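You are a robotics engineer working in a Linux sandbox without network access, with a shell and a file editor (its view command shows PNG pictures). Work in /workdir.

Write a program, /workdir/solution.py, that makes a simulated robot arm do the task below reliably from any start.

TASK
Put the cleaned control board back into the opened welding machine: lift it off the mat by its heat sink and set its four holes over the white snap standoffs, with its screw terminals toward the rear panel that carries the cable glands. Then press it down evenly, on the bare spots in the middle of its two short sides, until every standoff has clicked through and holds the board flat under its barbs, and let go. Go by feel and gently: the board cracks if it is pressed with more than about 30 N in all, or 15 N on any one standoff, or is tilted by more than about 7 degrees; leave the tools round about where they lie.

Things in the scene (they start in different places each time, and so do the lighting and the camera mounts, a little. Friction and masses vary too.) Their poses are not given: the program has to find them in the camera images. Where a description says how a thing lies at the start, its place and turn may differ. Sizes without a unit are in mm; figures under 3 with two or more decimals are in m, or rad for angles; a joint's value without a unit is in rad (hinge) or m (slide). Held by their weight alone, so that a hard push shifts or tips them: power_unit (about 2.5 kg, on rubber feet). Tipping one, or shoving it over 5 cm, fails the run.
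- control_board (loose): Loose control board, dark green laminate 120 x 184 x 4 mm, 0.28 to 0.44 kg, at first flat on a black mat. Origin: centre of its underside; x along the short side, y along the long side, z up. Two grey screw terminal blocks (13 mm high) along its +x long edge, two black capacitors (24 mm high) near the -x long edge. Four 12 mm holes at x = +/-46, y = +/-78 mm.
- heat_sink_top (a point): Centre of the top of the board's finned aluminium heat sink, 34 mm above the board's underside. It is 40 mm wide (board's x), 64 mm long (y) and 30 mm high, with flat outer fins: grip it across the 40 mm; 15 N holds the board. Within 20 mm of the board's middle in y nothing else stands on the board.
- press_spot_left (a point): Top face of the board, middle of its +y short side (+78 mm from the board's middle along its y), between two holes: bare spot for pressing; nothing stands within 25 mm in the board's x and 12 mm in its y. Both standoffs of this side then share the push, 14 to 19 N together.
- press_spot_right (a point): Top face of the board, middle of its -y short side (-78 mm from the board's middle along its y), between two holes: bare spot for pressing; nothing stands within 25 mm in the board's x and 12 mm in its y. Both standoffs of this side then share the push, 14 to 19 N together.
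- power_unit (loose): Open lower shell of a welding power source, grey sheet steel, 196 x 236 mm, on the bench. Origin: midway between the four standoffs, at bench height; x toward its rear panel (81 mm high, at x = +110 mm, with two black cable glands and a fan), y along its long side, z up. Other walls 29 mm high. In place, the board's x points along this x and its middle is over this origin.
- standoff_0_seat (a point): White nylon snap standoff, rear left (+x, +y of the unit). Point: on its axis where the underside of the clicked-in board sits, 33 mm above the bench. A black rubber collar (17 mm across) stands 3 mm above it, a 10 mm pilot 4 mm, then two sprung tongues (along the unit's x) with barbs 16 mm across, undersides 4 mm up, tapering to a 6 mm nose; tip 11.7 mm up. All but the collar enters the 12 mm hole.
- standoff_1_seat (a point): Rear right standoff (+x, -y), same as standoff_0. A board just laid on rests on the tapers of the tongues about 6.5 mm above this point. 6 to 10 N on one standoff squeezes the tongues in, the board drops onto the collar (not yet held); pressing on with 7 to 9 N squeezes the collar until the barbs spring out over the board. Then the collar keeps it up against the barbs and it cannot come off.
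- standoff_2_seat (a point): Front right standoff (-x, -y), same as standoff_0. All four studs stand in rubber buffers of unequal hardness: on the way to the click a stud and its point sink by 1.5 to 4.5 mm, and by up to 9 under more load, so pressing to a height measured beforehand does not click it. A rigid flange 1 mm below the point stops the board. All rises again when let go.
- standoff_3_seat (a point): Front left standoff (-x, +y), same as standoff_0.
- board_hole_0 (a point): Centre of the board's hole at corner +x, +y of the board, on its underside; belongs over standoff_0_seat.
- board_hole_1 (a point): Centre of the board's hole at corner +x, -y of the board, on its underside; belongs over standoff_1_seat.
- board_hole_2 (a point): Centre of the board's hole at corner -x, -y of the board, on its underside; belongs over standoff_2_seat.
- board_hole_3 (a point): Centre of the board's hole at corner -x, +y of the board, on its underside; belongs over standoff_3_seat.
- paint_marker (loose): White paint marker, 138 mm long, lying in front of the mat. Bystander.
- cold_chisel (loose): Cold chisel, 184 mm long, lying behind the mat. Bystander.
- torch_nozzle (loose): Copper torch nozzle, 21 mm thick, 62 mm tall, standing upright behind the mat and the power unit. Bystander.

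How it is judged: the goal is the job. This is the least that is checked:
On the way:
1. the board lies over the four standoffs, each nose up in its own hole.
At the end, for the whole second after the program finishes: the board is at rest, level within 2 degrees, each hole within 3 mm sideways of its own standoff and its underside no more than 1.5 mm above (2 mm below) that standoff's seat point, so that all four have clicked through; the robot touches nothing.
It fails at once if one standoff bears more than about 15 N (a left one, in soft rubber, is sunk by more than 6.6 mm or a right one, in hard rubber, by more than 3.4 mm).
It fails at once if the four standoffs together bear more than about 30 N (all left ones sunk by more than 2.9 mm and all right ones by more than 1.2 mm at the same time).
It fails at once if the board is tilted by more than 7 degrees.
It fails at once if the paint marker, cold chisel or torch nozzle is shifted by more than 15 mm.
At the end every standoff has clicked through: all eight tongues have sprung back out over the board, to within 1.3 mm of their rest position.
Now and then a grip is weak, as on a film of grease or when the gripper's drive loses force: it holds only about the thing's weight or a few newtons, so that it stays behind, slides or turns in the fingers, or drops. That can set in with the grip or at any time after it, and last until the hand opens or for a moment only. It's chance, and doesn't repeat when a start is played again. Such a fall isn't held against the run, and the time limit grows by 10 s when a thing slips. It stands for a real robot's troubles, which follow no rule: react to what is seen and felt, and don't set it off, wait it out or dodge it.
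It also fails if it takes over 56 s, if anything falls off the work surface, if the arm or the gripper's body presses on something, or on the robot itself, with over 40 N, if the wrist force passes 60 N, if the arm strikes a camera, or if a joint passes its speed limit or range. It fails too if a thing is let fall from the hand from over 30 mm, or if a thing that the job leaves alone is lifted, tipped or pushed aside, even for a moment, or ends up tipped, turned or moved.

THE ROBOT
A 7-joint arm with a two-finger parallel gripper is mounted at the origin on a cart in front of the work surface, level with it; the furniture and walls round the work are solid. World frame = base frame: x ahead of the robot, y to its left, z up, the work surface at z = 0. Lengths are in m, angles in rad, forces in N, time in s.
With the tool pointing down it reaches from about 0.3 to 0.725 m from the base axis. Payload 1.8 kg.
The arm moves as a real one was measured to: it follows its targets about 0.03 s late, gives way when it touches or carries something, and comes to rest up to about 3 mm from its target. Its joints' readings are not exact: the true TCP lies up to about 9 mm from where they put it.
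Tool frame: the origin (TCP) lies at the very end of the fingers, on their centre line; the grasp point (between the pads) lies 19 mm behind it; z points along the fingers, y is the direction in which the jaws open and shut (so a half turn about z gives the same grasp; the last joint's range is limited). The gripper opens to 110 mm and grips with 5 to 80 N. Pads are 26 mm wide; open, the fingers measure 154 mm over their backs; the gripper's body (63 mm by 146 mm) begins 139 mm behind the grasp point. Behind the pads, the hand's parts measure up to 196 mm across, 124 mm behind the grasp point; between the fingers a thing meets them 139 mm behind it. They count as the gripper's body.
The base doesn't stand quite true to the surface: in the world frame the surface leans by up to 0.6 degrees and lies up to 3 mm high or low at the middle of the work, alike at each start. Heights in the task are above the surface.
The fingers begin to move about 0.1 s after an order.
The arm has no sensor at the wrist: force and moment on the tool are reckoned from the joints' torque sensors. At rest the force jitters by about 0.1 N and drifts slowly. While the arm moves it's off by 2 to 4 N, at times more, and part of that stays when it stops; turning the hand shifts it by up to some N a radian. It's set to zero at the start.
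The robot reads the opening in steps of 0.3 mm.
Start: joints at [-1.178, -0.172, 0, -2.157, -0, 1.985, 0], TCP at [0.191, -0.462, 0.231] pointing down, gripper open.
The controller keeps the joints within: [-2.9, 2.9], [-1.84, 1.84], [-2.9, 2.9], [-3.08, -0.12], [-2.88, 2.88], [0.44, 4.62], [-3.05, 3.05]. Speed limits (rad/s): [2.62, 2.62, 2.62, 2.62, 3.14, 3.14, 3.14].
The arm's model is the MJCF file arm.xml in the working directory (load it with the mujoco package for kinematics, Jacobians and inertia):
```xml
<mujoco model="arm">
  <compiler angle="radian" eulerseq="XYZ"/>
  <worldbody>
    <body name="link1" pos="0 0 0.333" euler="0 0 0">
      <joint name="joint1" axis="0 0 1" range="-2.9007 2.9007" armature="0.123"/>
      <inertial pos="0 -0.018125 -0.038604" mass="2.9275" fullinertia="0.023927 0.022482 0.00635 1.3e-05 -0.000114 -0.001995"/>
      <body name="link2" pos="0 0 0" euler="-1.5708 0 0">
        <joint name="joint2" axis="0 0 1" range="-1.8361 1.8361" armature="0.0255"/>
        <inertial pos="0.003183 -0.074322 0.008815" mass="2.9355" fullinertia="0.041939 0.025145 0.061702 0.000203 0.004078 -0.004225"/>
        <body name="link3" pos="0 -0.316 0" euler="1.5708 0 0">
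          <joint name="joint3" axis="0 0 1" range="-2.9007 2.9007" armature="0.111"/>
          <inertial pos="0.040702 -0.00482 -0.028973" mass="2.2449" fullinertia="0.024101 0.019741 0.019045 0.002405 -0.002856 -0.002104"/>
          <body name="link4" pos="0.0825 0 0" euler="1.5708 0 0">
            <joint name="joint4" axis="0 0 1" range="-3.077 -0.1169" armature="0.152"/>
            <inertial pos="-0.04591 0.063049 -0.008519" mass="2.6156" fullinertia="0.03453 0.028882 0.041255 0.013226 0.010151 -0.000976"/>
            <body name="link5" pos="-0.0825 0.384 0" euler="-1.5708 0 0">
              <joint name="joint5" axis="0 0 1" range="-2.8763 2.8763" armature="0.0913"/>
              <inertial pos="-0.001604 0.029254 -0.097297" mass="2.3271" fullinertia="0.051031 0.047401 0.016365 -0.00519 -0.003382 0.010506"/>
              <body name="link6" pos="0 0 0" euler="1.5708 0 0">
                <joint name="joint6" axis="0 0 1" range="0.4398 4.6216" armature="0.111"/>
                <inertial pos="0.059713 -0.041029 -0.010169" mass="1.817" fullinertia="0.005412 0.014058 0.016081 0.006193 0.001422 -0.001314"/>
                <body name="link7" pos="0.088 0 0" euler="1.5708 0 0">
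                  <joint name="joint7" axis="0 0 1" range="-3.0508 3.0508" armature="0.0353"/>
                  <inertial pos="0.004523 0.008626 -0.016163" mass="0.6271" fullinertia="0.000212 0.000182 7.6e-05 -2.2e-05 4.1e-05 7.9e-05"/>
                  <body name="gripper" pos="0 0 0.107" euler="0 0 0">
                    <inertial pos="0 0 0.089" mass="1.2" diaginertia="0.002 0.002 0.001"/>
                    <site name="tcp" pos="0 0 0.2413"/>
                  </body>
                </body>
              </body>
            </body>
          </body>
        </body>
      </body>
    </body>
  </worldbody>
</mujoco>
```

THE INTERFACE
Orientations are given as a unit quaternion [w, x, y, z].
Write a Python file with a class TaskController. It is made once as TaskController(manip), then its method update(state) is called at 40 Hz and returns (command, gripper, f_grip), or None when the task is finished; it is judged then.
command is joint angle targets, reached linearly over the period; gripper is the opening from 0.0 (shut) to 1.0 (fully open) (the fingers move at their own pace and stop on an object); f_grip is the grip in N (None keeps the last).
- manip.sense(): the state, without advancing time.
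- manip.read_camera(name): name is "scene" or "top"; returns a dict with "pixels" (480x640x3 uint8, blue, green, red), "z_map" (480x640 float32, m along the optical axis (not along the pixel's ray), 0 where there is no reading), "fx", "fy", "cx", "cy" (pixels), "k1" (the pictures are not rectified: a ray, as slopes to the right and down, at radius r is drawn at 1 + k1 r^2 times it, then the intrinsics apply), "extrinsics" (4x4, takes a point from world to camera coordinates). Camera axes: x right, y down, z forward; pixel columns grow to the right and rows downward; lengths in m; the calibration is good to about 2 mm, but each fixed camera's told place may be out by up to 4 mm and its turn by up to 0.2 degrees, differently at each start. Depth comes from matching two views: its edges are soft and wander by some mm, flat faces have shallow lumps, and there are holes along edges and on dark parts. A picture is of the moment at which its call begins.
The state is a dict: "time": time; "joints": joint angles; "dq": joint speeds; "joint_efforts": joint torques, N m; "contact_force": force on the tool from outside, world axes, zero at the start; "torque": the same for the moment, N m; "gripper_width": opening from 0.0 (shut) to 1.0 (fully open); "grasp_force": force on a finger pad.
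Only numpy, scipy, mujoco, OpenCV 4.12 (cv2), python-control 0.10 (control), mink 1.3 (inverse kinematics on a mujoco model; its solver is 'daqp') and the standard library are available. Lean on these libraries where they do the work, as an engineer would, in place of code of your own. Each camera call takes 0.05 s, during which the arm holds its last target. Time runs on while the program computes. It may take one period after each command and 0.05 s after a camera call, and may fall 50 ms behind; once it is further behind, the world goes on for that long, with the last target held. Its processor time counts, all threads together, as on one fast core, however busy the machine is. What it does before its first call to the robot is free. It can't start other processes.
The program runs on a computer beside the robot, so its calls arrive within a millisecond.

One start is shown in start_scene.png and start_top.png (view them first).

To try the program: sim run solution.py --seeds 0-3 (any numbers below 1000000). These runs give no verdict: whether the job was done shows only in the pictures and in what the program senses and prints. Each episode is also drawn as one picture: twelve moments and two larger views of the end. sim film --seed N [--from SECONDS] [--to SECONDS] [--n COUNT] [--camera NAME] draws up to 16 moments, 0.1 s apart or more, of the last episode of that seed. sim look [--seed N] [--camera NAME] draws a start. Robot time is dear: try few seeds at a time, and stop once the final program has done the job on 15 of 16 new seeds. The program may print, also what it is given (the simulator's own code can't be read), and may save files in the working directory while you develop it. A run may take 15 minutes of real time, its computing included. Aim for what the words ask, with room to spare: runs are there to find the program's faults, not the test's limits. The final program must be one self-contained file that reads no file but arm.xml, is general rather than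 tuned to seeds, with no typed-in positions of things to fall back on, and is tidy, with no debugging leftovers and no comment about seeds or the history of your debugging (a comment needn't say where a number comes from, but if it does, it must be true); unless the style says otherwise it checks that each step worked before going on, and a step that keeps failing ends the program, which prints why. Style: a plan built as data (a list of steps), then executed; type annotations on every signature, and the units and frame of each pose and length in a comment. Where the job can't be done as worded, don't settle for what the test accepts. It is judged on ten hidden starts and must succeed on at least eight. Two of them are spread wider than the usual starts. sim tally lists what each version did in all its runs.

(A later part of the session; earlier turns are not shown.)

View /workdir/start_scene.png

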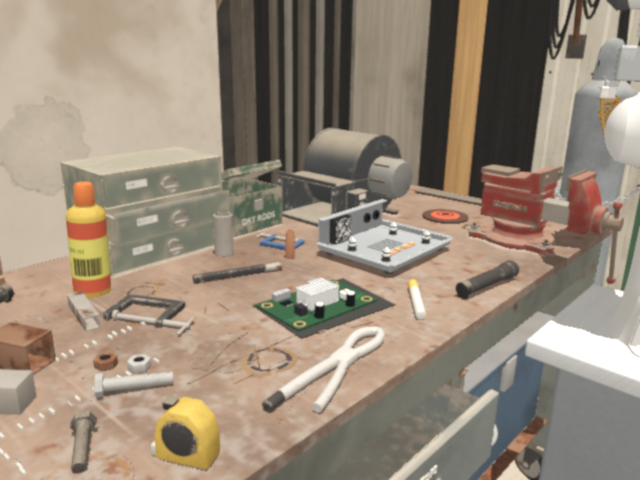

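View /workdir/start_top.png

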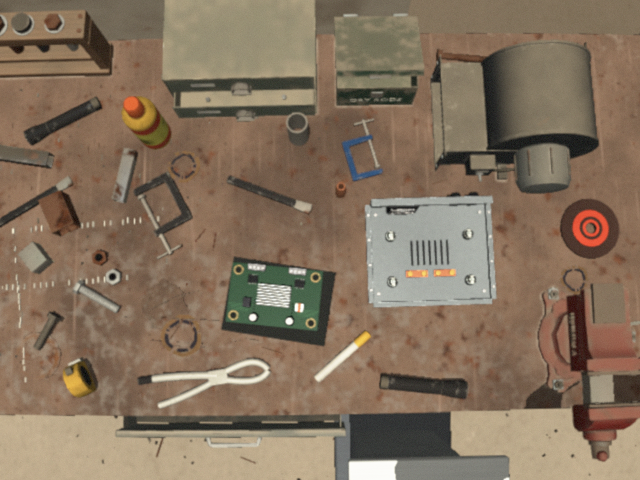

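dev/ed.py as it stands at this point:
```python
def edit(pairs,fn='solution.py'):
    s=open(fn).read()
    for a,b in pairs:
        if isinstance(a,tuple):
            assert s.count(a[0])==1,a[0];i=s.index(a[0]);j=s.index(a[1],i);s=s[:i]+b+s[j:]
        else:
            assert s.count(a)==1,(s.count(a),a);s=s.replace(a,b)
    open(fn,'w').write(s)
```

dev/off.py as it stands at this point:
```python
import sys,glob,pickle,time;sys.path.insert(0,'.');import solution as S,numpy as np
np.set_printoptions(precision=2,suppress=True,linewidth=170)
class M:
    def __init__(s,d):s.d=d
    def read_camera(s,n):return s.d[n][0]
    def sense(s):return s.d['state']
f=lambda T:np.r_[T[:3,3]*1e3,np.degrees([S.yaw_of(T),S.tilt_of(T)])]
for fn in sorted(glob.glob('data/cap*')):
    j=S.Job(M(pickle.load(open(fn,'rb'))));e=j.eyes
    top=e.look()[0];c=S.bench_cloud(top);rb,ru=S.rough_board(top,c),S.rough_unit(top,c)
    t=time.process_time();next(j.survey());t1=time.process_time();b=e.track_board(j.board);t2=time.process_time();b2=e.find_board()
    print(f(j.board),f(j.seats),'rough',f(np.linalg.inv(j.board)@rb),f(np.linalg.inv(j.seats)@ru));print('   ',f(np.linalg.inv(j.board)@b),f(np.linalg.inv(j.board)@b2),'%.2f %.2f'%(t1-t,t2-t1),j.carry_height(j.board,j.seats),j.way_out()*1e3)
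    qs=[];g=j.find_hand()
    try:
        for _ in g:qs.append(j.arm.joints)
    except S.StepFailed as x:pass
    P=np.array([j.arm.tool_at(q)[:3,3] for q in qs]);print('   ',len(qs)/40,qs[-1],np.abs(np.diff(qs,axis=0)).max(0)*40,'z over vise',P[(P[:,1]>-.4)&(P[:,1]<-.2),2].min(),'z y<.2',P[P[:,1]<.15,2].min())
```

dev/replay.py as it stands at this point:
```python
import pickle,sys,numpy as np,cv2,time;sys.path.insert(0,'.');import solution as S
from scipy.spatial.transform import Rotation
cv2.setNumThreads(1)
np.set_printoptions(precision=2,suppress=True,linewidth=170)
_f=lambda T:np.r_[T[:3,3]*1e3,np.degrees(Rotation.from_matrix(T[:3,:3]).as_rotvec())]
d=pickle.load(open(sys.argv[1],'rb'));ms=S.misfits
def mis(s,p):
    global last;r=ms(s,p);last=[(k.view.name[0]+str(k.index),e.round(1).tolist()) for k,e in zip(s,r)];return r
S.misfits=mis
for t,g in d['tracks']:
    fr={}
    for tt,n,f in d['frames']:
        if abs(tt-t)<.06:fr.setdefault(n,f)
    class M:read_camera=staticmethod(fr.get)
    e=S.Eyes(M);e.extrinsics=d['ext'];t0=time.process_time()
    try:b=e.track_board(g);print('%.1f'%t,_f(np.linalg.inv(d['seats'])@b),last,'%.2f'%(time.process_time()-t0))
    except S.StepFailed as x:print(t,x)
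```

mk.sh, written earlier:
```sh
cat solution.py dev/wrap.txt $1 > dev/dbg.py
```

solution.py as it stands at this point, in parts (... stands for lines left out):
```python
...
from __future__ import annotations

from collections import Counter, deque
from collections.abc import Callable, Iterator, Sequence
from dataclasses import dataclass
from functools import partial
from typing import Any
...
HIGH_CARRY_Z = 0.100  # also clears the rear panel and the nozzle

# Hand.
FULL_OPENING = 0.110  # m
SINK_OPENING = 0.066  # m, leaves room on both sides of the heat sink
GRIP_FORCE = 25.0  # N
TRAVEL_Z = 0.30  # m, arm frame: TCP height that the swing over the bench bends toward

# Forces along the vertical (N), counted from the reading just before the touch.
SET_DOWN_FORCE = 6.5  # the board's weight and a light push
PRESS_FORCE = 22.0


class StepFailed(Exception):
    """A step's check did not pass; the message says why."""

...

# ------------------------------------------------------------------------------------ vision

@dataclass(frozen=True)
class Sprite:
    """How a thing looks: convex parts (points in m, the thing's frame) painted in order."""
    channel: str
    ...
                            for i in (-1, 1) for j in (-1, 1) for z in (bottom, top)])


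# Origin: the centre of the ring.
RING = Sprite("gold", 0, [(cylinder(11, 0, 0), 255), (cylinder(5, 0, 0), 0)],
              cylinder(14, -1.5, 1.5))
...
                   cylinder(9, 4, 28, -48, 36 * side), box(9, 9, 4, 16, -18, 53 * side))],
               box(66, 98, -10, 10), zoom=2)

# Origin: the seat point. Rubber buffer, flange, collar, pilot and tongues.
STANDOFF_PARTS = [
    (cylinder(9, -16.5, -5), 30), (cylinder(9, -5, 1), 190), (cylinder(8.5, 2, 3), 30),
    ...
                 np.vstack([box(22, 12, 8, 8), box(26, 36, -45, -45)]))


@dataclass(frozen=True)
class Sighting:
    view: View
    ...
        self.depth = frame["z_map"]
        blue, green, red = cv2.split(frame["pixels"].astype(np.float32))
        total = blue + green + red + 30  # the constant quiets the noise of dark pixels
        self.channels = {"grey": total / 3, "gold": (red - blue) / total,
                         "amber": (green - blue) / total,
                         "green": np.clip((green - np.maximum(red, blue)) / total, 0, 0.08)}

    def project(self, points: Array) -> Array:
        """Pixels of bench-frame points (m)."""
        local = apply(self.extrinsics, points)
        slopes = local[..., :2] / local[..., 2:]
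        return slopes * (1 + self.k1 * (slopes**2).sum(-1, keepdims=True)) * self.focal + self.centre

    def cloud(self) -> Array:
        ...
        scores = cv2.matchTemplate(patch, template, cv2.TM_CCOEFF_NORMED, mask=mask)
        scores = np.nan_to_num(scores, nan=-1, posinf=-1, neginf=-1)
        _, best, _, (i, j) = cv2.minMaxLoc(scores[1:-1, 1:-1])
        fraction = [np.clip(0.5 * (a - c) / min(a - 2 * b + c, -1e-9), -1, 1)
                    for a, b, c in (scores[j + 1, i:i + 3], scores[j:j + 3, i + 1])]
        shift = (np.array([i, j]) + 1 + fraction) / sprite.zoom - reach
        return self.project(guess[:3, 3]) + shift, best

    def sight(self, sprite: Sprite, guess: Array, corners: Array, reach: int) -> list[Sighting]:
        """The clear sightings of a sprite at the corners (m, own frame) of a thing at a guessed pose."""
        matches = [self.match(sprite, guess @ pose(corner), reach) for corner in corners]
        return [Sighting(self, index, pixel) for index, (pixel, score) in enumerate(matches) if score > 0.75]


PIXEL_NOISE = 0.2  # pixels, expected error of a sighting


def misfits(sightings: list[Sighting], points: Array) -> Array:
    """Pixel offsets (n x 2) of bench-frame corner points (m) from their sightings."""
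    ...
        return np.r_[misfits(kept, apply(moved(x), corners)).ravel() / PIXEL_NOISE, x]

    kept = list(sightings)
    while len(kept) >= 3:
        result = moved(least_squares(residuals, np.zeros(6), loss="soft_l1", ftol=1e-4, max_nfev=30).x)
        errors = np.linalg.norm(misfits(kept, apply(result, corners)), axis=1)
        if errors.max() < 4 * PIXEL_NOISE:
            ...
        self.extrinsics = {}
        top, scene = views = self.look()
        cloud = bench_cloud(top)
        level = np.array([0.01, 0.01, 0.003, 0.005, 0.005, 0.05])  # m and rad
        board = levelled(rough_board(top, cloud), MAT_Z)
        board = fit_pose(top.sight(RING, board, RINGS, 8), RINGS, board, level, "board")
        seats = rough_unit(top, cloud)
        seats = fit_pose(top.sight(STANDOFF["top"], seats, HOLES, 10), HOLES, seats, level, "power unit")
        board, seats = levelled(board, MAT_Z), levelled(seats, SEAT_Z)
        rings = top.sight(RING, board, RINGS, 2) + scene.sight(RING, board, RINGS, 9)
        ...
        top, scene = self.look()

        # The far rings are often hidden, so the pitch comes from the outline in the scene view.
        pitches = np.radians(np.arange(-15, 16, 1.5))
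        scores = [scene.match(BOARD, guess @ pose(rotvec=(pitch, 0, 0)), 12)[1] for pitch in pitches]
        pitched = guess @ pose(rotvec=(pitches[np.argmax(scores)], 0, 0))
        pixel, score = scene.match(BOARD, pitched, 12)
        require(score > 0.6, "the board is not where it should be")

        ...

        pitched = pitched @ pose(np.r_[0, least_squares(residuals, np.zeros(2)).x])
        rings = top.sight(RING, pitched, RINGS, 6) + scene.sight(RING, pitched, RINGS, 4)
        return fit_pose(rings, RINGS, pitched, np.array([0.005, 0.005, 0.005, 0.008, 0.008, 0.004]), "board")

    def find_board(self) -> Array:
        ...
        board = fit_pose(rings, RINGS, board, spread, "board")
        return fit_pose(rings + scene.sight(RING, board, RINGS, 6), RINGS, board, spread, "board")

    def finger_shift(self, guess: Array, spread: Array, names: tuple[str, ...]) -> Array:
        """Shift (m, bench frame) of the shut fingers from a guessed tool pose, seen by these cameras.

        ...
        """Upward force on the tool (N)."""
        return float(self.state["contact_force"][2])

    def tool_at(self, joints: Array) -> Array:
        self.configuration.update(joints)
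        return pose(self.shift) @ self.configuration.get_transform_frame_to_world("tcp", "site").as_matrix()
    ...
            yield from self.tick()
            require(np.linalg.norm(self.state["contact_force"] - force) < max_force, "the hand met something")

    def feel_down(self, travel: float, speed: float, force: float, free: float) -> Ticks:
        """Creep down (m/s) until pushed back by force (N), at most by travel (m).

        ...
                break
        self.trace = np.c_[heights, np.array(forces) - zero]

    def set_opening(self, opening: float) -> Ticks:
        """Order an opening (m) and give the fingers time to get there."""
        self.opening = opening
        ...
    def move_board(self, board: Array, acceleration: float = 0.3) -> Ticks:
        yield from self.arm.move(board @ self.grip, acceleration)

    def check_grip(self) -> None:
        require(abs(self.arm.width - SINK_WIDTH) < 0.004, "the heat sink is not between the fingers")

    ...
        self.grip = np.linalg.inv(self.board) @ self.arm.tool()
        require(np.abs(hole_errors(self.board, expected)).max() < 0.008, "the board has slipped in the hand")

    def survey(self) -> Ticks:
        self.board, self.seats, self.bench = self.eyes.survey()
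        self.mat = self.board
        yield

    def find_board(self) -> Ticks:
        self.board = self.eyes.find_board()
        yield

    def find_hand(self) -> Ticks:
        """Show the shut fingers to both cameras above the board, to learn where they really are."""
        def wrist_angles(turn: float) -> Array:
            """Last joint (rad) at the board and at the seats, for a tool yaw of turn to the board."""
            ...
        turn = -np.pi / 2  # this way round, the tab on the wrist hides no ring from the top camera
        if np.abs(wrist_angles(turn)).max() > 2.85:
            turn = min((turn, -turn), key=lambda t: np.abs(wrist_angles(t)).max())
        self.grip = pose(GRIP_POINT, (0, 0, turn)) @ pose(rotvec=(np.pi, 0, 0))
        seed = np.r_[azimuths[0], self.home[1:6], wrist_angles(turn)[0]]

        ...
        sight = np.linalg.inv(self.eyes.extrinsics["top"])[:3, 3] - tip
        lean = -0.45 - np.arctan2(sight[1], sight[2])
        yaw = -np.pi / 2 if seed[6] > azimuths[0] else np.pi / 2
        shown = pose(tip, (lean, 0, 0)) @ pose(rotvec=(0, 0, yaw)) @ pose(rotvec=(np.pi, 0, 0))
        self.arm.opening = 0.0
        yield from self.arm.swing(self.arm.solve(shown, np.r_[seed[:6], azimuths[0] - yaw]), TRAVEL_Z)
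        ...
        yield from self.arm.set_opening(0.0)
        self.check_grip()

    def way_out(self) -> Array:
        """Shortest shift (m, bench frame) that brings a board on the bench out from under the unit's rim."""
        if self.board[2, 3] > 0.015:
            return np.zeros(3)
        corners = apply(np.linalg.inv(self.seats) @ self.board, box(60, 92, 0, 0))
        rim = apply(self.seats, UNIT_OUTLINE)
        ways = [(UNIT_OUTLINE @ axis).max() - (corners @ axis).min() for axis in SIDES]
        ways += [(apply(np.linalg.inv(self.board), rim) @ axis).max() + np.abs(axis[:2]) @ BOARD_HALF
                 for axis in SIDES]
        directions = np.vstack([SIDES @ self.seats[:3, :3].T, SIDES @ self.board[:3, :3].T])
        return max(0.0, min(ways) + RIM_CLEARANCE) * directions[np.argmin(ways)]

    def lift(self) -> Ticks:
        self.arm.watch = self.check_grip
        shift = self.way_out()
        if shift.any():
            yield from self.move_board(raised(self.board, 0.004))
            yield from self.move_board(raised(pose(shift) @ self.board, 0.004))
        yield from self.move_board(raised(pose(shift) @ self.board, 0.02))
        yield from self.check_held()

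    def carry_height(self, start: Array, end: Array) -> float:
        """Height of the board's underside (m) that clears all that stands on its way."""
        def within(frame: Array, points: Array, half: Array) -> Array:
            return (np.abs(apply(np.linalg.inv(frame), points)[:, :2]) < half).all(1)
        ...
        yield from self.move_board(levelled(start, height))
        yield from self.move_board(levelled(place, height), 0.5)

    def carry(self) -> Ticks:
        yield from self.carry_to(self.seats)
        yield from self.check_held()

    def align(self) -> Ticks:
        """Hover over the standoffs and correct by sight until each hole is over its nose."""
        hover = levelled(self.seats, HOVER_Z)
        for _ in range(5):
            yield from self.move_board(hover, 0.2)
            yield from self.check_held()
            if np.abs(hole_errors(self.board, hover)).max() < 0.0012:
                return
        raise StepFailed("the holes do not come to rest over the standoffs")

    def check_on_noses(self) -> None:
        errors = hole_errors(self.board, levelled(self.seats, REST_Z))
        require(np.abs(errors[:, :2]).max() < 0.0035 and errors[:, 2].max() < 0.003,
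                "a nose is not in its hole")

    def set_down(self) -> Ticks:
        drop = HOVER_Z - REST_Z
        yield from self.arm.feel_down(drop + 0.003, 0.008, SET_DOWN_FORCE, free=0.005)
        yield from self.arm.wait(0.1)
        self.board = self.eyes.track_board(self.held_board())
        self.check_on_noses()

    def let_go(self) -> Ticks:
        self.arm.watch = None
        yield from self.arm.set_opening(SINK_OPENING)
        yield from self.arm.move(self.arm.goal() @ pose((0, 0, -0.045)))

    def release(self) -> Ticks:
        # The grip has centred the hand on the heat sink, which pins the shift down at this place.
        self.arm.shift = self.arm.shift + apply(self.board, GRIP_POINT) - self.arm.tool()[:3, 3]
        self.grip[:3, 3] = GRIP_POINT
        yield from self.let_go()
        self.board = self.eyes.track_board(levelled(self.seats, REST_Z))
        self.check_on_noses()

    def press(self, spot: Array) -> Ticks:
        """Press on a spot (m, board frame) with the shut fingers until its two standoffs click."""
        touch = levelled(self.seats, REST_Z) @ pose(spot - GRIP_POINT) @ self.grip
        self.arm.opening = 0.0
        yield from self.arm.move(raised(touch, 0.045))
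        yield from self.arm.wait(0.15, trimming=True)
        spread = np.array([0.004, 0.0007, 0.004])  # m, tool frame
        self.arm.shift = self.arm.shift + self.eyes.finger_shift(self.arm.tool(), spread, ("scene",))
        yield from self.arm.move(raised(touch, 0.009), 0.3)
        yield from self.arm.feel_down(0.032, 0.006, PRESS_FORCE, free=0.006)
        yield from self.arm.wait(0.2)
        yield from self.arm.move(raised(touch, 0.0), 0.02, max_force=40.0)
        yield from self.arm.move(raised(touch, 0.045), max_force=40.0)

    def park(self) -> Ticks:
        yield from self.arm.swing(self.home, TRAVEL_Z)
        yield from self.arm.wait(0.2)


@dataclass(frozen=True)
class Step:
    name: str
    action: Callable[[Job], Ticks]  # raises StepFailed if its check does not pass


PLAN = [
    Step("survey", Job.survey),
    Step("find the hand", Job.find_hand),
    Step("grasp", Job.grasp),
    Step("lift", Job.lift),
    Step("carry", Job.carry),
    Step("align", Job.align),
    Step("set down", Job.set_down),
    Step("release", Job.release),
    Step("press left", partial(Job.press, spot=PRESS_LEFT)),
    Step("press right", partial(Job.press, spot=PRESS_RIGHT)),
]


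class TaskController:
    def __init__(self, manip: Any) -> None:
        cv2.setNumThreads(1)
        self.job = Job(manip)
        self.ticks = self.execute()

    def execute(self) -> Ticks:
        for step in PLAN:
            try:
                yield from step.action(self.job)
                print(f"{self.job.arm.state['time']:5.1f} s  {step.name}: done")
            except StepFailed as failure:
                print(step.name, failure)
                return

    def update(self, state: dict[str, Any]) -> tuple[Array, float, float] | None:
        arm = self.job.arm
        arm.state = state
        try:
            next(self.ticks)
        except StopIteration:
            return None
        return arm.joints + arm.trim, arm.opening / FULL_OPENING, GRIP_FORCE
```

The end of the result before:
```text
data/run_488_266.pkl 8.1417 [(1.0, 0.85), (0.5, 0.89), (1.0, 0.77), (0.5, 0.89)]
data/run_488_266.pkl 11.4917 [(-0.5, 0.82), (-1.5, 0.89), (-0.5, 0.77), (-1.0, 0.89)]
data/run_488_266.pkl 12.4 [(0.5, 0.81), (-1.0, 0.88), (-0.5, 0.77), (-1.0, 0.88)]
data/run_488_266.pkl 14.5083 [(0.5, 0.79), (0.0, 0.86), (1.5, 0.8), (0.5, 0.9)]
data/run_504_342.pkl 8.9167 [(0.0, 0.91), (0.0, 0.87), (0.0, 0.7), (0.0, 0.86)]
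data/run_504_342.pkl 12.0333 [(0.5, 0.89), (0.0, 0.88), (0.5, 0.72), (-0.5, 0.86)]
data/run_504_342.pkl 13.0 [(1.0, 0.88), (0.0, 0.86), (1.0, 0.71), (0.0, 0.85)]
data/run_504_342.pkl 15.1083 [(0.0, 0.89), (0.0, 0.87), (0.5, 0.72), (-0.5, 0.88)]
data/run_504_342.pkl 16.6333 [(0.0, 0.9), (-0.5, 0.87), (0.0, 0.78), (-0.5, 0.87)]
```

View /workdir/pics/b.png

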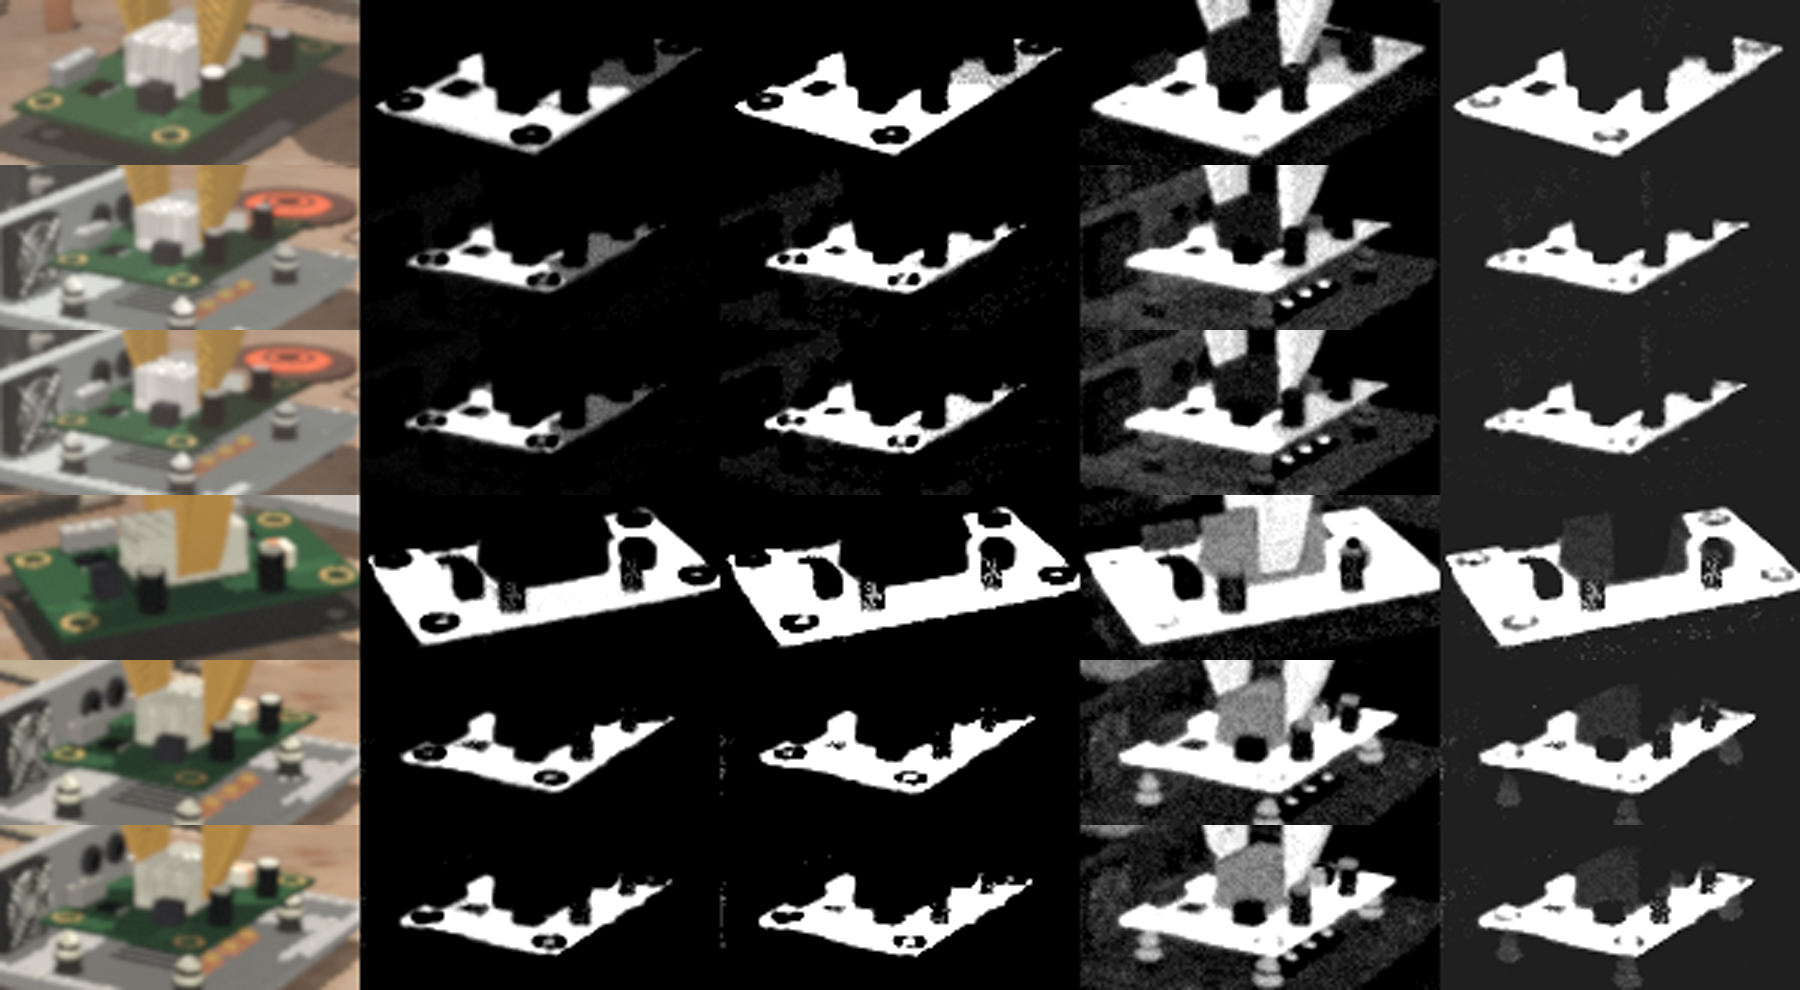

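```bash
cd /workdir; cat > dev/e2.py <<'E'
from ed import edit
edit([
("from collections.abc import Callable, Iterator, Sequence\n","from collections.abc import Callable, Generator, Iterator, Sequence\nfrom contextlib import suppress\n"),
(("# Forces along the vertical","class StepFailed"),'''# Touch.
SET_DOWN_FORCE = 6.5  # N, the board's weight and a light push
PRESS_FORCES = (21.0, 23.5)  # N on one side: above the 19 N it needs; the second only if it did not click
CLICK_DROP = 0.0047  # m, least lasting drop of a side that has clicked; onto the collars it is 0.0035


'''),
(("# Origin: the centre of the ring.","# Origin: the seat point"),'''# Origin: the centre of the ring. Once the board has clicked in, the tongues stand over the ring.
RING = Sprite("gold", 0, [(cylinder(11, 0, 0), 255), (cylinder(5, 0, 0), 0)], cylinder(14, -1.5, 1.5))
CLICKED_RING = Sprite("gold", 0, RING.parts + [(np.vstack([box(8, 3, 0, 0), box(3, 3, 7.7, 7.7)]), 70)],
                      RING.window)

# Board frame: the laminate, then heat sink, terminals, chips, capacitors and two small parts.
BOARD = Sprite("laminate", 0, [(box(60, 92, 0, 4), 255), (box(20, 32, 4, 34), 0)]
               + [(part, 0) for side in (-1, 1) for part in (
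                   box(6, 18, 4, 17, 53, 41 * side), box(9, 10, 4, 6, 30, 47 * side),
                   cylinder(9, 4, 28, -48, 36 * side), box(9, 9, 4, 16, -18, 53 * side))],
               box(66, 98, -10, 10), zoom=2)

'''),
(("        self.channels = {","    def project"),'''        self.channels = {
            "grey": total / 3,
            "gold": (red - blue) / total,
            "amber": (green - blue) / total,
            "green": (green - np.maximum(red, blue)) / total,
            "laminate": np.clip((green - 0.6 * red - 0.4 * blue) / total, 0.012, 0.04),
        }

'''),
("if score > 0.75]","if score > 0.65]"),
("    while len(kept) >= 3:\n","    while len(kept) >= 3 or len({s.view.name for s in kept}) == 2:\n"),
(("        pitches = np.radians","        pixel, score = scene.match(BOARD, pitched"),'''        pitches = np.radians(np.arange(-16, 17, 2))
        scores = np.array([scene.match(BOARD, guess @ pose(rotvec=(pitch, 0, 0)), 12)[1] for pitch in pitches])
        best = 1 + int(scores[1:-1].argmax())
        pitch = pitches[best] + peak_offset(scores[best - 1:best + 2]) * (pitches[1] - pitches[0])
        pitched = guess @ pose(rotvec=(pitch, 0, 0))
'''),
(("        fraction = [np.clip","        shift = (np.array([i, j])"),'''        fraction = [peak_offset(scores[j + 1, i:i + 3]), peak_offset(scores[j:j + 3, i + 1])]
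'''),
("@dataclass(frozen=True)\nclass Sighting",'''def peak_offset(scores: Array) -> float:
    """Where the parabola through three evenly spaced scores peaks, in steps from the middle one."""
    before, middle, after = scores
    return float(np.clip(0.5 * (before - after) / min(before - 2 * middle + after, -1e-9), -1, 1))


@dataclass(frozen=True)
class Sighting'''),
("    def finger_shift(",'''    def find_seats(self, guess: Array) -> Array:
        """Pose (bench frame) of the seats near a guessed pose; needs three bare standoffs."""
        studs = self.look()[0].sight(STANDOFF["top"], guess, HOLES, 6)
        return levelled(fit_pose(studs, HOLES, guess, LEVEL_SPREAD, "power unit"), SEAT_Z)

    def clicked_board(self, seats: Array) -> Array:
        """Pose (bench frame) of the board pressed onto the seats, with the arm out of the way."""
        rings = [s for view in self.look() for s in view.sight(CLICKED_RING, seats, RINGS, 4)]
        return fit_pose(rings, RINGS, seats, np.repeat([0.005, 0.02], 3), "board")

    def finger_shift('''),
("        level = np.array([0.01, 0.01, 0.003, 0.005, 0.005, 0.05])  # m and rad\n",""),
("board, level, \"board\")","board, LEVEL_SPREAD, \"board\")"),
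("HOLES, seats, level, \"power unit\")","HOLES, seats, LEVEL_SPREAD, \"power unit\")"),
("expected error of a sighting\n","expected error of a sighting\nLEVEL_SPREAD = np.array([0.01, 0.01, 0.003, 0.005, 0.005, 0.05])  # m and rad, for a thing known to lie flat\n"),
("np.array([0.005, 0.005, 0.005, 0.008, 0.008, 0.004]), \"board\")","HELD_SPREAD, \"board\")"),
("for a thing known to lie flat\n","for a thing known to lie flat\nHELD_SPREAD = np.array([0.005, 0.005, 0.005, 0.008, 0.008, 0.004])  # the same for the board in the hand\n"),
("    def tool_at(",'''    @property
    def pad_push(self) -> float:
        """Push (N) on the tips of the shut fingers, of which each pad feels half."""
        return 2 * float(self.state["grasp_force"])

    def tool_at('''),
(("    def feel_down(","    def set_opening"),'''    def creep(self, velocity: float, travel: float,
              until: Callable[[], bool] | None = None) -> Generator[None, None, Array]:
        """Move vertically (m/s, up positive) by at most travel (m): until a condition, or else in free air.

        Returns a row for each period: tool height (m), lift_force and pad_push (N).
        """
        start = self.goal()
        trace = []
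        for period in range(1, 1 + round(travel / abs(velocity * DT))):
            self.joints = self.solve(raised(start, velocity * DT * period), self.joints)
            yield from self.tick(trimming=until is None)
            trace.append((self.tool()[2, 3], self.lift_force, self.pad_push))
            if until and until():
                break
        return np.array(trace)

    def zero_force(self, speed: float) -> Generator[None, None, float]:
        """The lift_force (N) read while creeping 5 mm down through free air at this speed (m/s)."""
        trace = yield from self.creep(-speed, 0.005)
        return float(trace[len(trace) // 4:, 1].mean())

    def touch_down(self, travel: float) -> Ticks:
        """Lower what the hand holds, by at most travel (m), until something bears it."""
        zero = yield from self.zero_force(0.012)
        yield from self.creep(-0.012, travel, lambda: self.lift_force - zero > SET_DOWN_FORCE)

    def push_down(self, force: float) -> Generator[None, None, tuple[float, float]]:
        """Push with the shut fingers up to force (N) and ease off again.

        Returns the tool's heights (m) at the first and at the last touch.
        """
        def reached(level: float) -> bool:
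            by_joints = self.lift_force - zero  # coarser than the pads, but bounds them both ways
            return bool(np.clip(self.pad_push, by_joints - 3, by_joints + 4) > level)

        def touch_height(trace: Array) -> float:
            """Height (m) at which the pads' push first passes 1.5 N."""
            first = int((trace[:, 2] > 1.5).argmax())
            rows = trace[max(first - 1, 0):first + 1]
            return float(np.interp(1.5, rows[:, 2], rows[:, 0]))

        zero = yield from self.zero_force(0.012)
        down = yield from self.creep(-0.012, 0.036, lambda: reached(force - 4))
        yield from self.creep(-0.005, 0.008, lambda: reached(force))
        yield from self.wait(0.15)
        up = yield from self.creep(0.02, 0.035, lambda: self.pad_push < 0.5)
        return touch_height(down), touch_height(up[::-1])

'''),
(("    def check_grip(","    def survey(self) -> Ticks"),'''    def holding(self) -> bool:
        return self.arm.opening == 0 and abs(self.arm.width - SINK_WIDTH) < 0.005

    def check_grip(self) -> None:
        require(self.holding(), "the heat sink is not between the fingers")

    def sight_held(self) -> Generator[None, None, float]:
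        """Look at the board in the hand and note how it sits there; returns how far it has moved (m)."""
        yield from self.arm.wait(0.3, trimming=True)
        expected = self.held_board()
        self.board = self.eyes.track_board(expected)
        self.grip = np.linalg.inv(self.board) @ self.arm.tool()
        return float(np.abs(hole_errors(self.board, expected)).max())

    def on_noses(self) -> bool:
        """Whether the board, as last seen, has each nose in its hole."""
        errors = hole_errors(self.board, levelled(self.seats, REST_Z))
        return bool(np.abs(errors[:, :2]).max() < 0.003 and errors[:, 2].max() < 0.0035)

'''),
('''        self.board = self.eyes.find_board()
        yield
''','''        self.board = self.eyes.find_board()
        with suppress(StepFailed):  # standoffs hidden by the board are taken to be where they were
            self.seats = self.eyes.find_seats(self.seats)
        yield
'''),
('''@ self.board, 0.02))
        yield from self.check_held()
''','''@ self.board, 0.02))
        slip = yield from self.sight_held()
        require(slip < 0.006, "the board has slipped in the hand")
        require(self.arm.state["grasp_force"] > GRIP_FORCE / 2, "the grip is weak")
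'''),
("        self.arm.watch = self.check_grip\n        shift","        self.arm.watch = self.check_grip\n        shift"),
(("    def carry(self)","    def update("),'''    def carry(self) -> Ticks:
        yield from self.carry_to(self.seats)
        yield from self.sight_held()

    def align(self) -> Ticks:
        """Hover over the standoffs and correct by sight until each hole is over its nose."""
        hover = levelled(self.seats, HOVER_Z)
        self.arm.watch = self.check_grip
        for _ in range(5):
            require(tilt_of(self.grip) < np.radians(10), "the board has turned in the hand")
            yield from self.move_board(hover, 0.2)
            yield from self.sight_held()
            errors = np.abs(hole_errors(self.board, hover)).max(0)
            if (errors < [0.0012, 0.0012, 0.0025]).all():
                return
        raise StepFailed("the holes do not come to rest over the standoffs")

    def set_down(self) -> Ticks:
        yield from self.arm.touch_down(0.015)
        yield from self.arm.wait(0.1)
        self.board = self.eyes.track_board(self.held_board())
        require(self.on_noses(), "a nose is not in its hole")

    def let_go(self) -> Ticks:
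        """Open the hand and draw it back until the fingers are above the heat sink."""
        self.arm.watch = None
        yield from self.arm.set_opening(SINK_OPENING)
        yield from self.arm.move(self.arm.goal() @ pose((0, 0, -0.04)), max_force=30.0)

    def release(self) -> Ticks:
        # The jaws are centred on the heat sink, which shows where the hand is along the board's x.
        across = self.board[:3, 0]
        self.arm.shift += across * (across @ (self.board[:3, 3] - self.arm.tool()[:3, 3]))
        yield from self.let_go()
        self.board = self.eyes.track_board(levelled(self.seats, REST_Z))
        require(self.on_noses(), "the board has left the standoffs")

    def press(self, spot: Array) -> Ticks:
        """Press on a spot (m, board frame) with the shut fingers until its two standoffs click."""
        def above(height: float) -> Array:
            """Tool pose with the TCP this high (m) over the spot of a loosely laid board."""
            turn = np.copysign(np.pi / 2, yaw_of(self.grip))
            return levelled(self.seats, REST_Z + height) @ pose(spot, (0, 0, turn)) @ DOWNWARD

        self.arm.opening = 0.0
        yield from self.arm.move(above(0.04), 0.6)
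        yield from self.arm.wait(0.15, trimming=True)
        with suppress(StepFailed):  # only a refinement: the hand's place is known to a few mm already
            self.arm.shift += self.eyes.finger_shift(self.arm.tool(), np.array([0.005, 0.0007, 0.005]), ("scene",))
        start = -np.inf  # m, height of the spot before it was pressed
        for force in PRESS_FORCES:
            yield from self.arm.move(above(0.010))
            first, last = yield from self.arm.push_down(force)
            start = max(start, first)
            print(f"pressed with {force:.0f} N, the side stays {1e3 * (start - last):.1f} mm lower")
            if start - last > CLICK_DROP:
                break
        yield from self.arm.move(above(0.04))
        require(last < SEAT_Z + BOARD_THICKNESS + 0.0045, "the side does not stay down")

    def stand_aside(self) -> Ticks:
        """Take the arm up and to the right, where it hides neither the board nor the unit."""
        self.arm.watch = None
        x, y = self.seats[0, 3], min(self.seats[1, 3], self.mat[1, 3]) - 0.17
        seed = np.r_[np.arctan2(y, x), self.home[1:6], self.arm.joints[6]]
        aside = pose((x, y, TRAVEL_Z - 0.03), (0, 0, seed[0] - seed[6])) @ DOWNWARD
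        yield from self.arm.swing(self.arm.solve(aside, seed), TRAVEL_Z)
        yield from self.arm.wait(0.1)

    def inspect(self) -> Ticks:
        self.board = self.eyes.clicked_board(self.seats)
        errors = hole_errors(self.board, self.seats)
        print("holes above their seats (mm):", np.round(1e3 * errors[:, 2], 1))
        require(np.abs(errors[:, :2]).max() < 0.003 and errors[:, 2].max() < 0.0015,
                "the board does not lie flat under the barbs")
        yield

    def put_down(self) -> Ticks:
        """Free the hand; a board that still hangs in it goes back onto the mat first."""
        self.arm.watch = None
        self.arm.joints = self.arm.state["joints"]  # stop pushing against whatever was met
        if self.holding():
            with suppress(StepFailed):  # unseen, it is taken to sit in the hand as before
                yield from self.sight_held()
            self.board = self.held_board()
            if self.board[2, 3] > MAT_Z + 0.004 and not self.on_noses():
                self.arm.watch = self.check_grip
                place = self.board
                if np.linalg.norm(place[:2, 3] - self.mat[:2, 3]) > 0.03:
                    place = pose(self.way_out(self.mat)) @ self.mat
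                    yield from self.carry_to(place)
                yield from self.move_board(levelled(place, min(MAT_Z + 0.010, place[2, 3] + 0.010)))
                yield from self.arm.touch_down(0.015)
        yield from self.let_go()


# -------------------------------------------------------------------------------------- plan

@dataclass(frozen=True)
class Step:
    name: str
    action: Callable[[Job], Ticks]  # raises StepFailed if its check does not pass
    recovery: tuple[Step, ...] = ()  # done after a failure
    resume: str = ""  # the step of PLAN to go on from after that; by default this one again
    skip_if: Callable[[Job], bool] | None = None
    tries: int = 3


STAND_ASIDE = Step("stand aside", Job.stand_aside)
START_OVER = (Step("put the board down", Job.put_down), STAND_ASIDE, Step("find the board", Job.find_board))
handling = partial(Step, recovery=START_OVER, resume="find the hand")

PLAN = [
    Step("survey", Job.survey),
    Step("find the hand", Job.find_hand),
    handling("grasp", Job.grasp, skip_if=Job.on_noses),
    handling("lift", Job.lift, skip_if=Job.on_noses),
    handling("carry", Job.carry, skip_if=Job.on_noses),
    handling("align", Job.align, skip_if=Job.on_noses),
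    handling("set down", Job.set_down, skip_if=Job.on_noses),
    handling("release", Job.release, skip_if=lambda job: not job.holding()),
    Step("press left", partial(Job.press, spot=PRESS_LEFT), tries=2),
    Step("press right", partial(Job.press, spot=PRESS_RIGHT), tries=2),
    STAND_ASIDE,
    Step("inspect", Job.inspect, tries=2),
]


class TaskController:
    """Executes PLAN, one control period per call of update."""

    def __init__(self, manip: Any) -> None:
        cv2.setNumThreads(1)
        self.job = Job(manip)
        self.ticks = self.execute()

    def execute(self) -> Ticks:
        queue = deque(PLAN)
        failures: Counter[str] = Counter()
        while queue:
            step = queue.popleft()
            if step.skip_if and step.skip_if(self.job):
                continue
            try:
                yield from step.action(self.job)
                self.report(f"{step.name}: done")
            except StepFailed as failure:
                failures[step.name] += 1
                self.report(f"{step.name}: failed, {failure}")
                if failures[step.name] >= step.tries:
                    self.report(f"giving up, '{step.name}' keeps failing: {failure}")
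                    return
                if step.resume:
                    queue = deque(PLAN[[s.name for s in PLAN].index(step.resume):])
                else:
                    queue.appendleft(step)
                queue.extendleft(reversed(step.recovery))
        self.report("the board is in place")

    def report(self, message: str) -> None:
        print(f"{self.job.arm.state['time']:5.1f} s  {message}")

'''),
("def way_out(self) -> Array:","def way_out(self, board: Array) -> Array:"),
("        if self.board[2, 3] > 0.015:","        if board[2, 3] > 0.015:"),
("np.linalg.inv(self.seats) @ self.board, box","np.linalg.inv(self.seats) @ board, box"),
("apply(np.linalg.inv(self.board), rim)","apply(np.linalg.inv(board), rim)"),
("SIDES @ self.board[:3, :3].T","SIDES @ board[:3, :3].T"),
("shift = self.way_out()","shift = self.way_out(self.board)"),
("pose(GRIP_POINT, (0, 0, turn)) @ pose(rotvec=(np.pi, 0, 0))","pose(GRIP_POINT, (0, 0, turn)) @ DOWNWARD"),
("pose(rotvec=(0, 0, yaw)) @ pose(rotvec=(np.pi, 0, 0))","pose(rotvec=(0, 0, yaw)) @ DOWNWARD"),
("FULL_OPENING = 0.110","DOWNWARD = np.diag([1.0, -1.0, -1.0, 1.0])  # pose of a tool pointing down, in a frame with z up\nFULL_OPENING = 0.110"),
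("levelled(place, min(MAT_Z + 0.010, place[2, 3] + 0.010))","levelled(place, MAT_Z + 0.010)"),
])
E
python dev/e2.py; sed -i 's/j.way_out()/j.way_out(j.board)/' dev/off.py; python dev/off.py | cut -c1-150 | head -6; python dev/replay.py data/run_488_266.pkl;python dev/replay.py data/run_504_342.pkl; sh dev/mk.sh; sim run dev/dbg.py --seeds 0,2,3,4
```

```text
[535.62 319.32   3.   -37.08   0.  ] [515.13  56.82  33.     2.04   0.  ] rough [ 1.68 -1.76  0.08 -0.02  1.88] [ 0.35 -4.4   0.    0.1   0.  ]
    [-0.    0.    0.03 -0.01  0.01] [-0.01  0.01  0.03 -0.01  0.02] 0.20 0.16 0.1 [-0.  0.  0.]
    3.35 [ 0.68  0.56 -0.   -1.55 -0.29  1.87  2.37] [1.69 0.64 0.   0.74 0.26 0.37 2.09] z over vise 0.2768116334519937 z y<.2 0.22104016469703613
[488.2  266.95   3.     6.03   0.  ] [514.92 -44.19  33.     3.36   0.  ] rough [ 4.54  0.75 -0.15  0.05  1.04] [ 4.37 -2.01  0.    0.1   0.  ]
    [-0.02  0.01  0.07 -0.01  0.05] [-0.02  0.01  0.12 -0.01  0.11] 0.20 0.17 0.058 [-0.  0.  0.]
    3.4 [ 0.68  0.39 -0.   -1.83 -0.34  1.93  2.41] [1.66 0.46 0.   0.44 0.29 0.32 2.09] z over vise 0.26799234463936134 z y<.2 0.20219965771337947
8.1 [ -9.88 312.34 -12.28   0.54   0.06   2.7 ] [('t1', [0.0, 0.0]), ('s0', [-0.0, -0.0]), ('s3', [0.0, 0.0])] 0.16
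11.5 [-2.1   3.16 23.58 -0.43  0.18  0.08] [('t0', [0.0, 0.0]), ('s0', [0.0, -0.0]), ('s3', [-0.1, 0.0])] 0.12
12.4 [ 0.86  0.35 18.2  -0.3   0.12  0.05] [('t0', [-0.0, 0.0]), ('s0', [0.1, -0.0]), ('s3', [-0.1, 0.0])] 0.12
14.5 [0.17 0.46 5.27 0.62 0.19 0.09] [('t0', [-0.0, -0.0]), ('s0', [0.0, -0.0]), ('s3', [0.0, 0.0])] 0.14
8.9 [  6.78 246.49 -11.45  -0.08   0.04 -34.66] [('t1', [-0.1, -0.1]), ('s0', [-0.0, 0.0]), ('s1', [0.1, 0.0]), ('s2', [0.1, 0.0]), ('s3', [-0.1, -0.0])] 0.19
12.0 [-1.56  1.66 23.3   0.46  0.27  0.2 ] [('t0', [-0.1, -0.1]), ('s0', [-0.2, -0.0]), ('s2', [0.4, -0.0]), ('s3', [0.1, 0.1])] 0.15
13.0 [ 0.05  0.6  17.09  0.65  0.15  0.07] [('t0', [-0.1, -0.2]), ('s0', [0.0, -0.0]), ('s2', [0.1, -0.0]), ('s3', [0.1, 0.1])] 0.15
15.1 [ 0.16  0.23  6.22 -0.18  0.38 -0.01] [('t0', [-0.2, -0.2]), ('s0', [0.1, -0.0]), ('s2', [0.0, 0.0]), ('s3', [0.1, 0.0])] 0.14
16.6 [ 0.11  0.34  6.51 -0.19  0.09 -0.01] [('t0', [-0.2, -0.2]), ('s0', [0.1, -0.0]), ('s2', [0.0, 0.0]), ('s3', [0.1, -0.0])] 0.13
seed 0: ran (31.86 s, 0.66 s of it while the program computed)
  peaks (forces smoothed over 0.04 s; joint_speed as a share of its limit): {'wrist_N': 21.94, 'joint_speed': 0.68}
  printed:
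      0.3 s  survey: done
          shift [0. 0. 0.] + [-3.17 -3.28 -0.42]
      5.0 s  find the hand: done
      7.2 s  grasp: done
          t 8.2 board-guess [-2.28 -0.03 -0.67 -0.02  0.22  0.02]  in seats [-10.19 312.39 -11.58   0.04   0.11   2.69]
      8.2 s  lift: done
          t 11.5 board-guess [-1.6   2.76 -3.95  0.85  0.16  0.02]  in seats [-1.67  2.73 21.13  0.86  0.13  0.03]
     11.5 s  carry: done
          t 12.3 board-guess [-0.22  0.17  0.18  0.16  0.05 -0.  ]  in seats [-0.11  0.11 18.17  0.26  0.11  0.01]
     12.3 s  align: done
          t 14.0 board-guess [-0.09  0.19  0.25  0.29  0.16 -0.06]  in seats [-0.    0.33  4.81  0.43  0.19 -0.05]
     14.0 s  set down: done
          t 15.4 board-guess [ 0.08  0.16 -1.42  0.49  0.17 -0.06]  in seats [ 0.08  0.16  5.08  0.49  0.17 -0.06]
     15.4 s  release: done
          shift [-7.22 -3.52 -0.4 ] + [-0.12  3.38 -3.96]
    pressed with 21 N, the side stays 5.5 mm lower
     22.3 s  press left: done
          shift [-7.34 -0.14 -4.36] + [-0.03  0.53 -2.06]
    pressed with 21 N, the side stays 6.0 mm lower
     29.0 s  press right: done
     30.3 s  stand aside: done
    holes above their seats (mm): [-1.1  0.3  0.9 -0.5]
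     30.5 s  inspect: done
     30.5 s  the board is in place
    data/run_488_266.pkl board [488.24 266.92   3.     0.     0.     6.03] unit [514.99 -44.25  33.     0.     0.     3.35]
seed 2: ran (32.62 s, 0.64 s of it while the program computed)
  peaks (forces smoothed over 0.04 s; joint_speed as a share of its limit): {'wrist_N': 21.76, 'joint_speed': 0.68}
  printed:
      0.3 s  survey: done
          shift [0. 0. 0.] + [-0.47 -0.95 -0.07]
      5.1 s  find the hand: done
      7.3 s  grasp: done
          t 8.2 board-guess [-1.45 -0.07 -0.42 -0.19  0.02  0.08]  in seats [-133.35  335.2   -11.22   -0.08   -0.02   -9.46]
      8.2 s  lift: done
          t 11.7 board-guess [-1.97  3.29 -3.7   0.99  0.29 -0.04]  in seats [-2.    3.3  21.34  0.97  0.27 -0.08]
     11.7 s  carry: done
          t 12.5 board-guess [-0.45  0.46  0.15 -0.1   0.08 -0.08]  in seats [-0.36  0.46 18.29 -0.01  0.16 -0.06]
     12.5 s  align: done
          t 14.2 board-guess [ 0.5  -0.01  0.5   0.07  0.24  0.04]  in seats [ 0.99  0.34  5.7  -0.04  0.22 -0.07]
     14.2 s  set down: done
          t 15.7 board-guess [ 0.73  0.04 -0.51  0.26  0.03 -0.08]  in seats [ 0.73  0.04  5.99  0.26  0.03 -0.08]
     15.7 s  release: done
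          shift [-3.66 -0.43 -0.06] + [ 0.16  0.98 -3.74]
    pressed with 21 N, the side stays 5.7 mm lower
     22.8 s  press left: done
          shift [-3.49  0.55 -3.8 ] + [ 0.28  1.61 -2.14]
    pressed with 21 N, the side stays 5.8 mm lower
     29.8 s  press right: done
     31.1 s  stand aside: done
    holes above their seats (mm): [-0.4 -0.2  0.1 -0.2]
     31.2 s  inspect: done
     31.2 s  the board is in place
    data/run_441_315.pkl board [441.09 315.1    3.     0.     0.   -18.7 ] unit [518.19 -36.35  33.     0.     0.    -9.18]
seed 3: ran (32.71 s, 0.71 s of it while the program computed)
  peaks (forces smoothed over 0.04 s; joint_speed as a share of its limit): {'wrist_N': 21.93, 'joint_speed': 0.68}
  printed:
      0.3 s  survey: done
          shift [0. 0. 0.] + [-1.85 -3.64 -0.14]
      5.0 s  find the hand: done
      7.2 s  grasp: done
          t 8.1 board-guess [-0.62  0.27 -0.39 -0.19 -0.17  0.02]  in seats [ 30.2  262.62 -11.36  -0.13  -0.19 -39.12]
      8.1 s  lift: done
          t 11.6 board-guess [-1.56  2.69 -1.87  0.59  0.44  0.04]  in seats [-1.74  2.64 65.06  0.56  0.5  -0.01]
     11.6 s  carry: done
          t 13.3 board-guess [-0.29  0.38 -0.05  0.1   0.18  0.07]  in seats [-0.71  0.54 18.36  0.18  0.18  0.09]
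     13.3 s  align: done
          t 14.9 board-guess [ 0.36  0.06  0.06 -0.    0.1   0.1 ]  in seats [0.73 0.33 5.38 0.09 0.22 0.16]
     14.9 s  set down: done
          t 16.4 board-guess [ 0.33  0.4  -0.61  0.14 -0.03  0.01]  in seats [ 0.33  0.4   5.89  0.14 -0.03  0.01]
     16.4 s  release: done
          shift [-3.83 -3.71 -0.13] + [-0.02 -0.18 -2.52]
    pressed with 21 N, the side stays 5.5 mm lower
     23.3 s  press left: done
          shift [-3.84 -3.89 -2.65] + [-0.03  1.31 -1.6 ]
    pressed with 21 N, the side stays 5.9 mm lower
     29.9 s  press right: done
     31.2 s  stand aside: done
    holes above their seats (mm): [-0.5  0.2  0.4 -0.4]
     31.3 s  inspect: done
     31.3 s  the board is in place
    data/run_535_319.pkl board [535.64 319.3    3.     0.     0.   -37.08] unit [515.14  56.82  33.     0.     0.     2.05]
seed 4: ran (31.89 s, 0.64 s of it while the program computed)
  peaks (forces smoothed over 0.04 s; joint_speed as a share of its limit): {'wrist_N': 21.91, 'joint_speed': 0.68}
  printed:
      0.3 s  survey: done
          shift [0. 0. 0.] + [-4.82 -1.09  0.46]
      5.0 s  find the hand: done
      7.2 s  grasp: done
          t 8.2 board-guess [-0.97  0.14 -2.08  0.91 -0.07  0.03]  in seats [-88.29 328.81 -12.92   1.    -0.2   -6.36]
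      8.2 s  lift: done
          t 11.5 board-guess [-2.18  2.84 -1.89 -0.63  0.33  0.01]  in seats [-2.2   3.16 23.02 -0.51  0.31  0.1 ]
     11.5 s  carry: done
          t 12.4 board-guess [-0.1   0.38  0.13  0.25  0.13 -0.01]  in seats [ 0.21  0.53 18.06  0.19  0.21 -0.01]
     12.4 s  align: done
          t 14.1 board-guess [-0.11  0.13 -0.55  0.4   0.04 -0.1 ]  in seats [ 0.04  0.42  4.71  0.66  0.14 -0.11]
     14.1 s  set down: done
          t 15.6 board-guess [-0.24  0.67 -1.26  0.8  -0.04 -0.24]  in seats [-0.24  0.67  5.24  0.8  -0.04 -0.24]
     15.6 s  release: done
          shift [-8.04 -0.54  0.47] + [ 0.14  0.85 -4.21]
    pressed with 21 N, the side stays 5.5 mm lower
     22.4 s  press left: done
          shift [-7.9   0.3  -3.75] + [ 0.25  1.37 -1.56]
    pressed with 21 N, the side stays 5.9 mm lower
     29.1 s  press right: done
     30.4 s  stand aside: done
    holes above their seats (mm): [-0.5  0.3  0.  -0.8]
     30.5 s  inspect: done
     30.5 s  the board is in place
    data/run_491_288.pkl board [491.53 288.04   3.     0.     0.   -15.88] unit [524.01 -50.1   33.     0.     0.    -9.49]
seed 0 drawn, picture: /workdir/pics/film_15_0.png
seed 2 drawn, picture: /workdir/pics/film_15_2.png
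seed 3 drawn, picture: /workdir/pics/film_15_3.png
seed 4 drawn, picture: /workdir/pics/film_15_4.png
4 run
```

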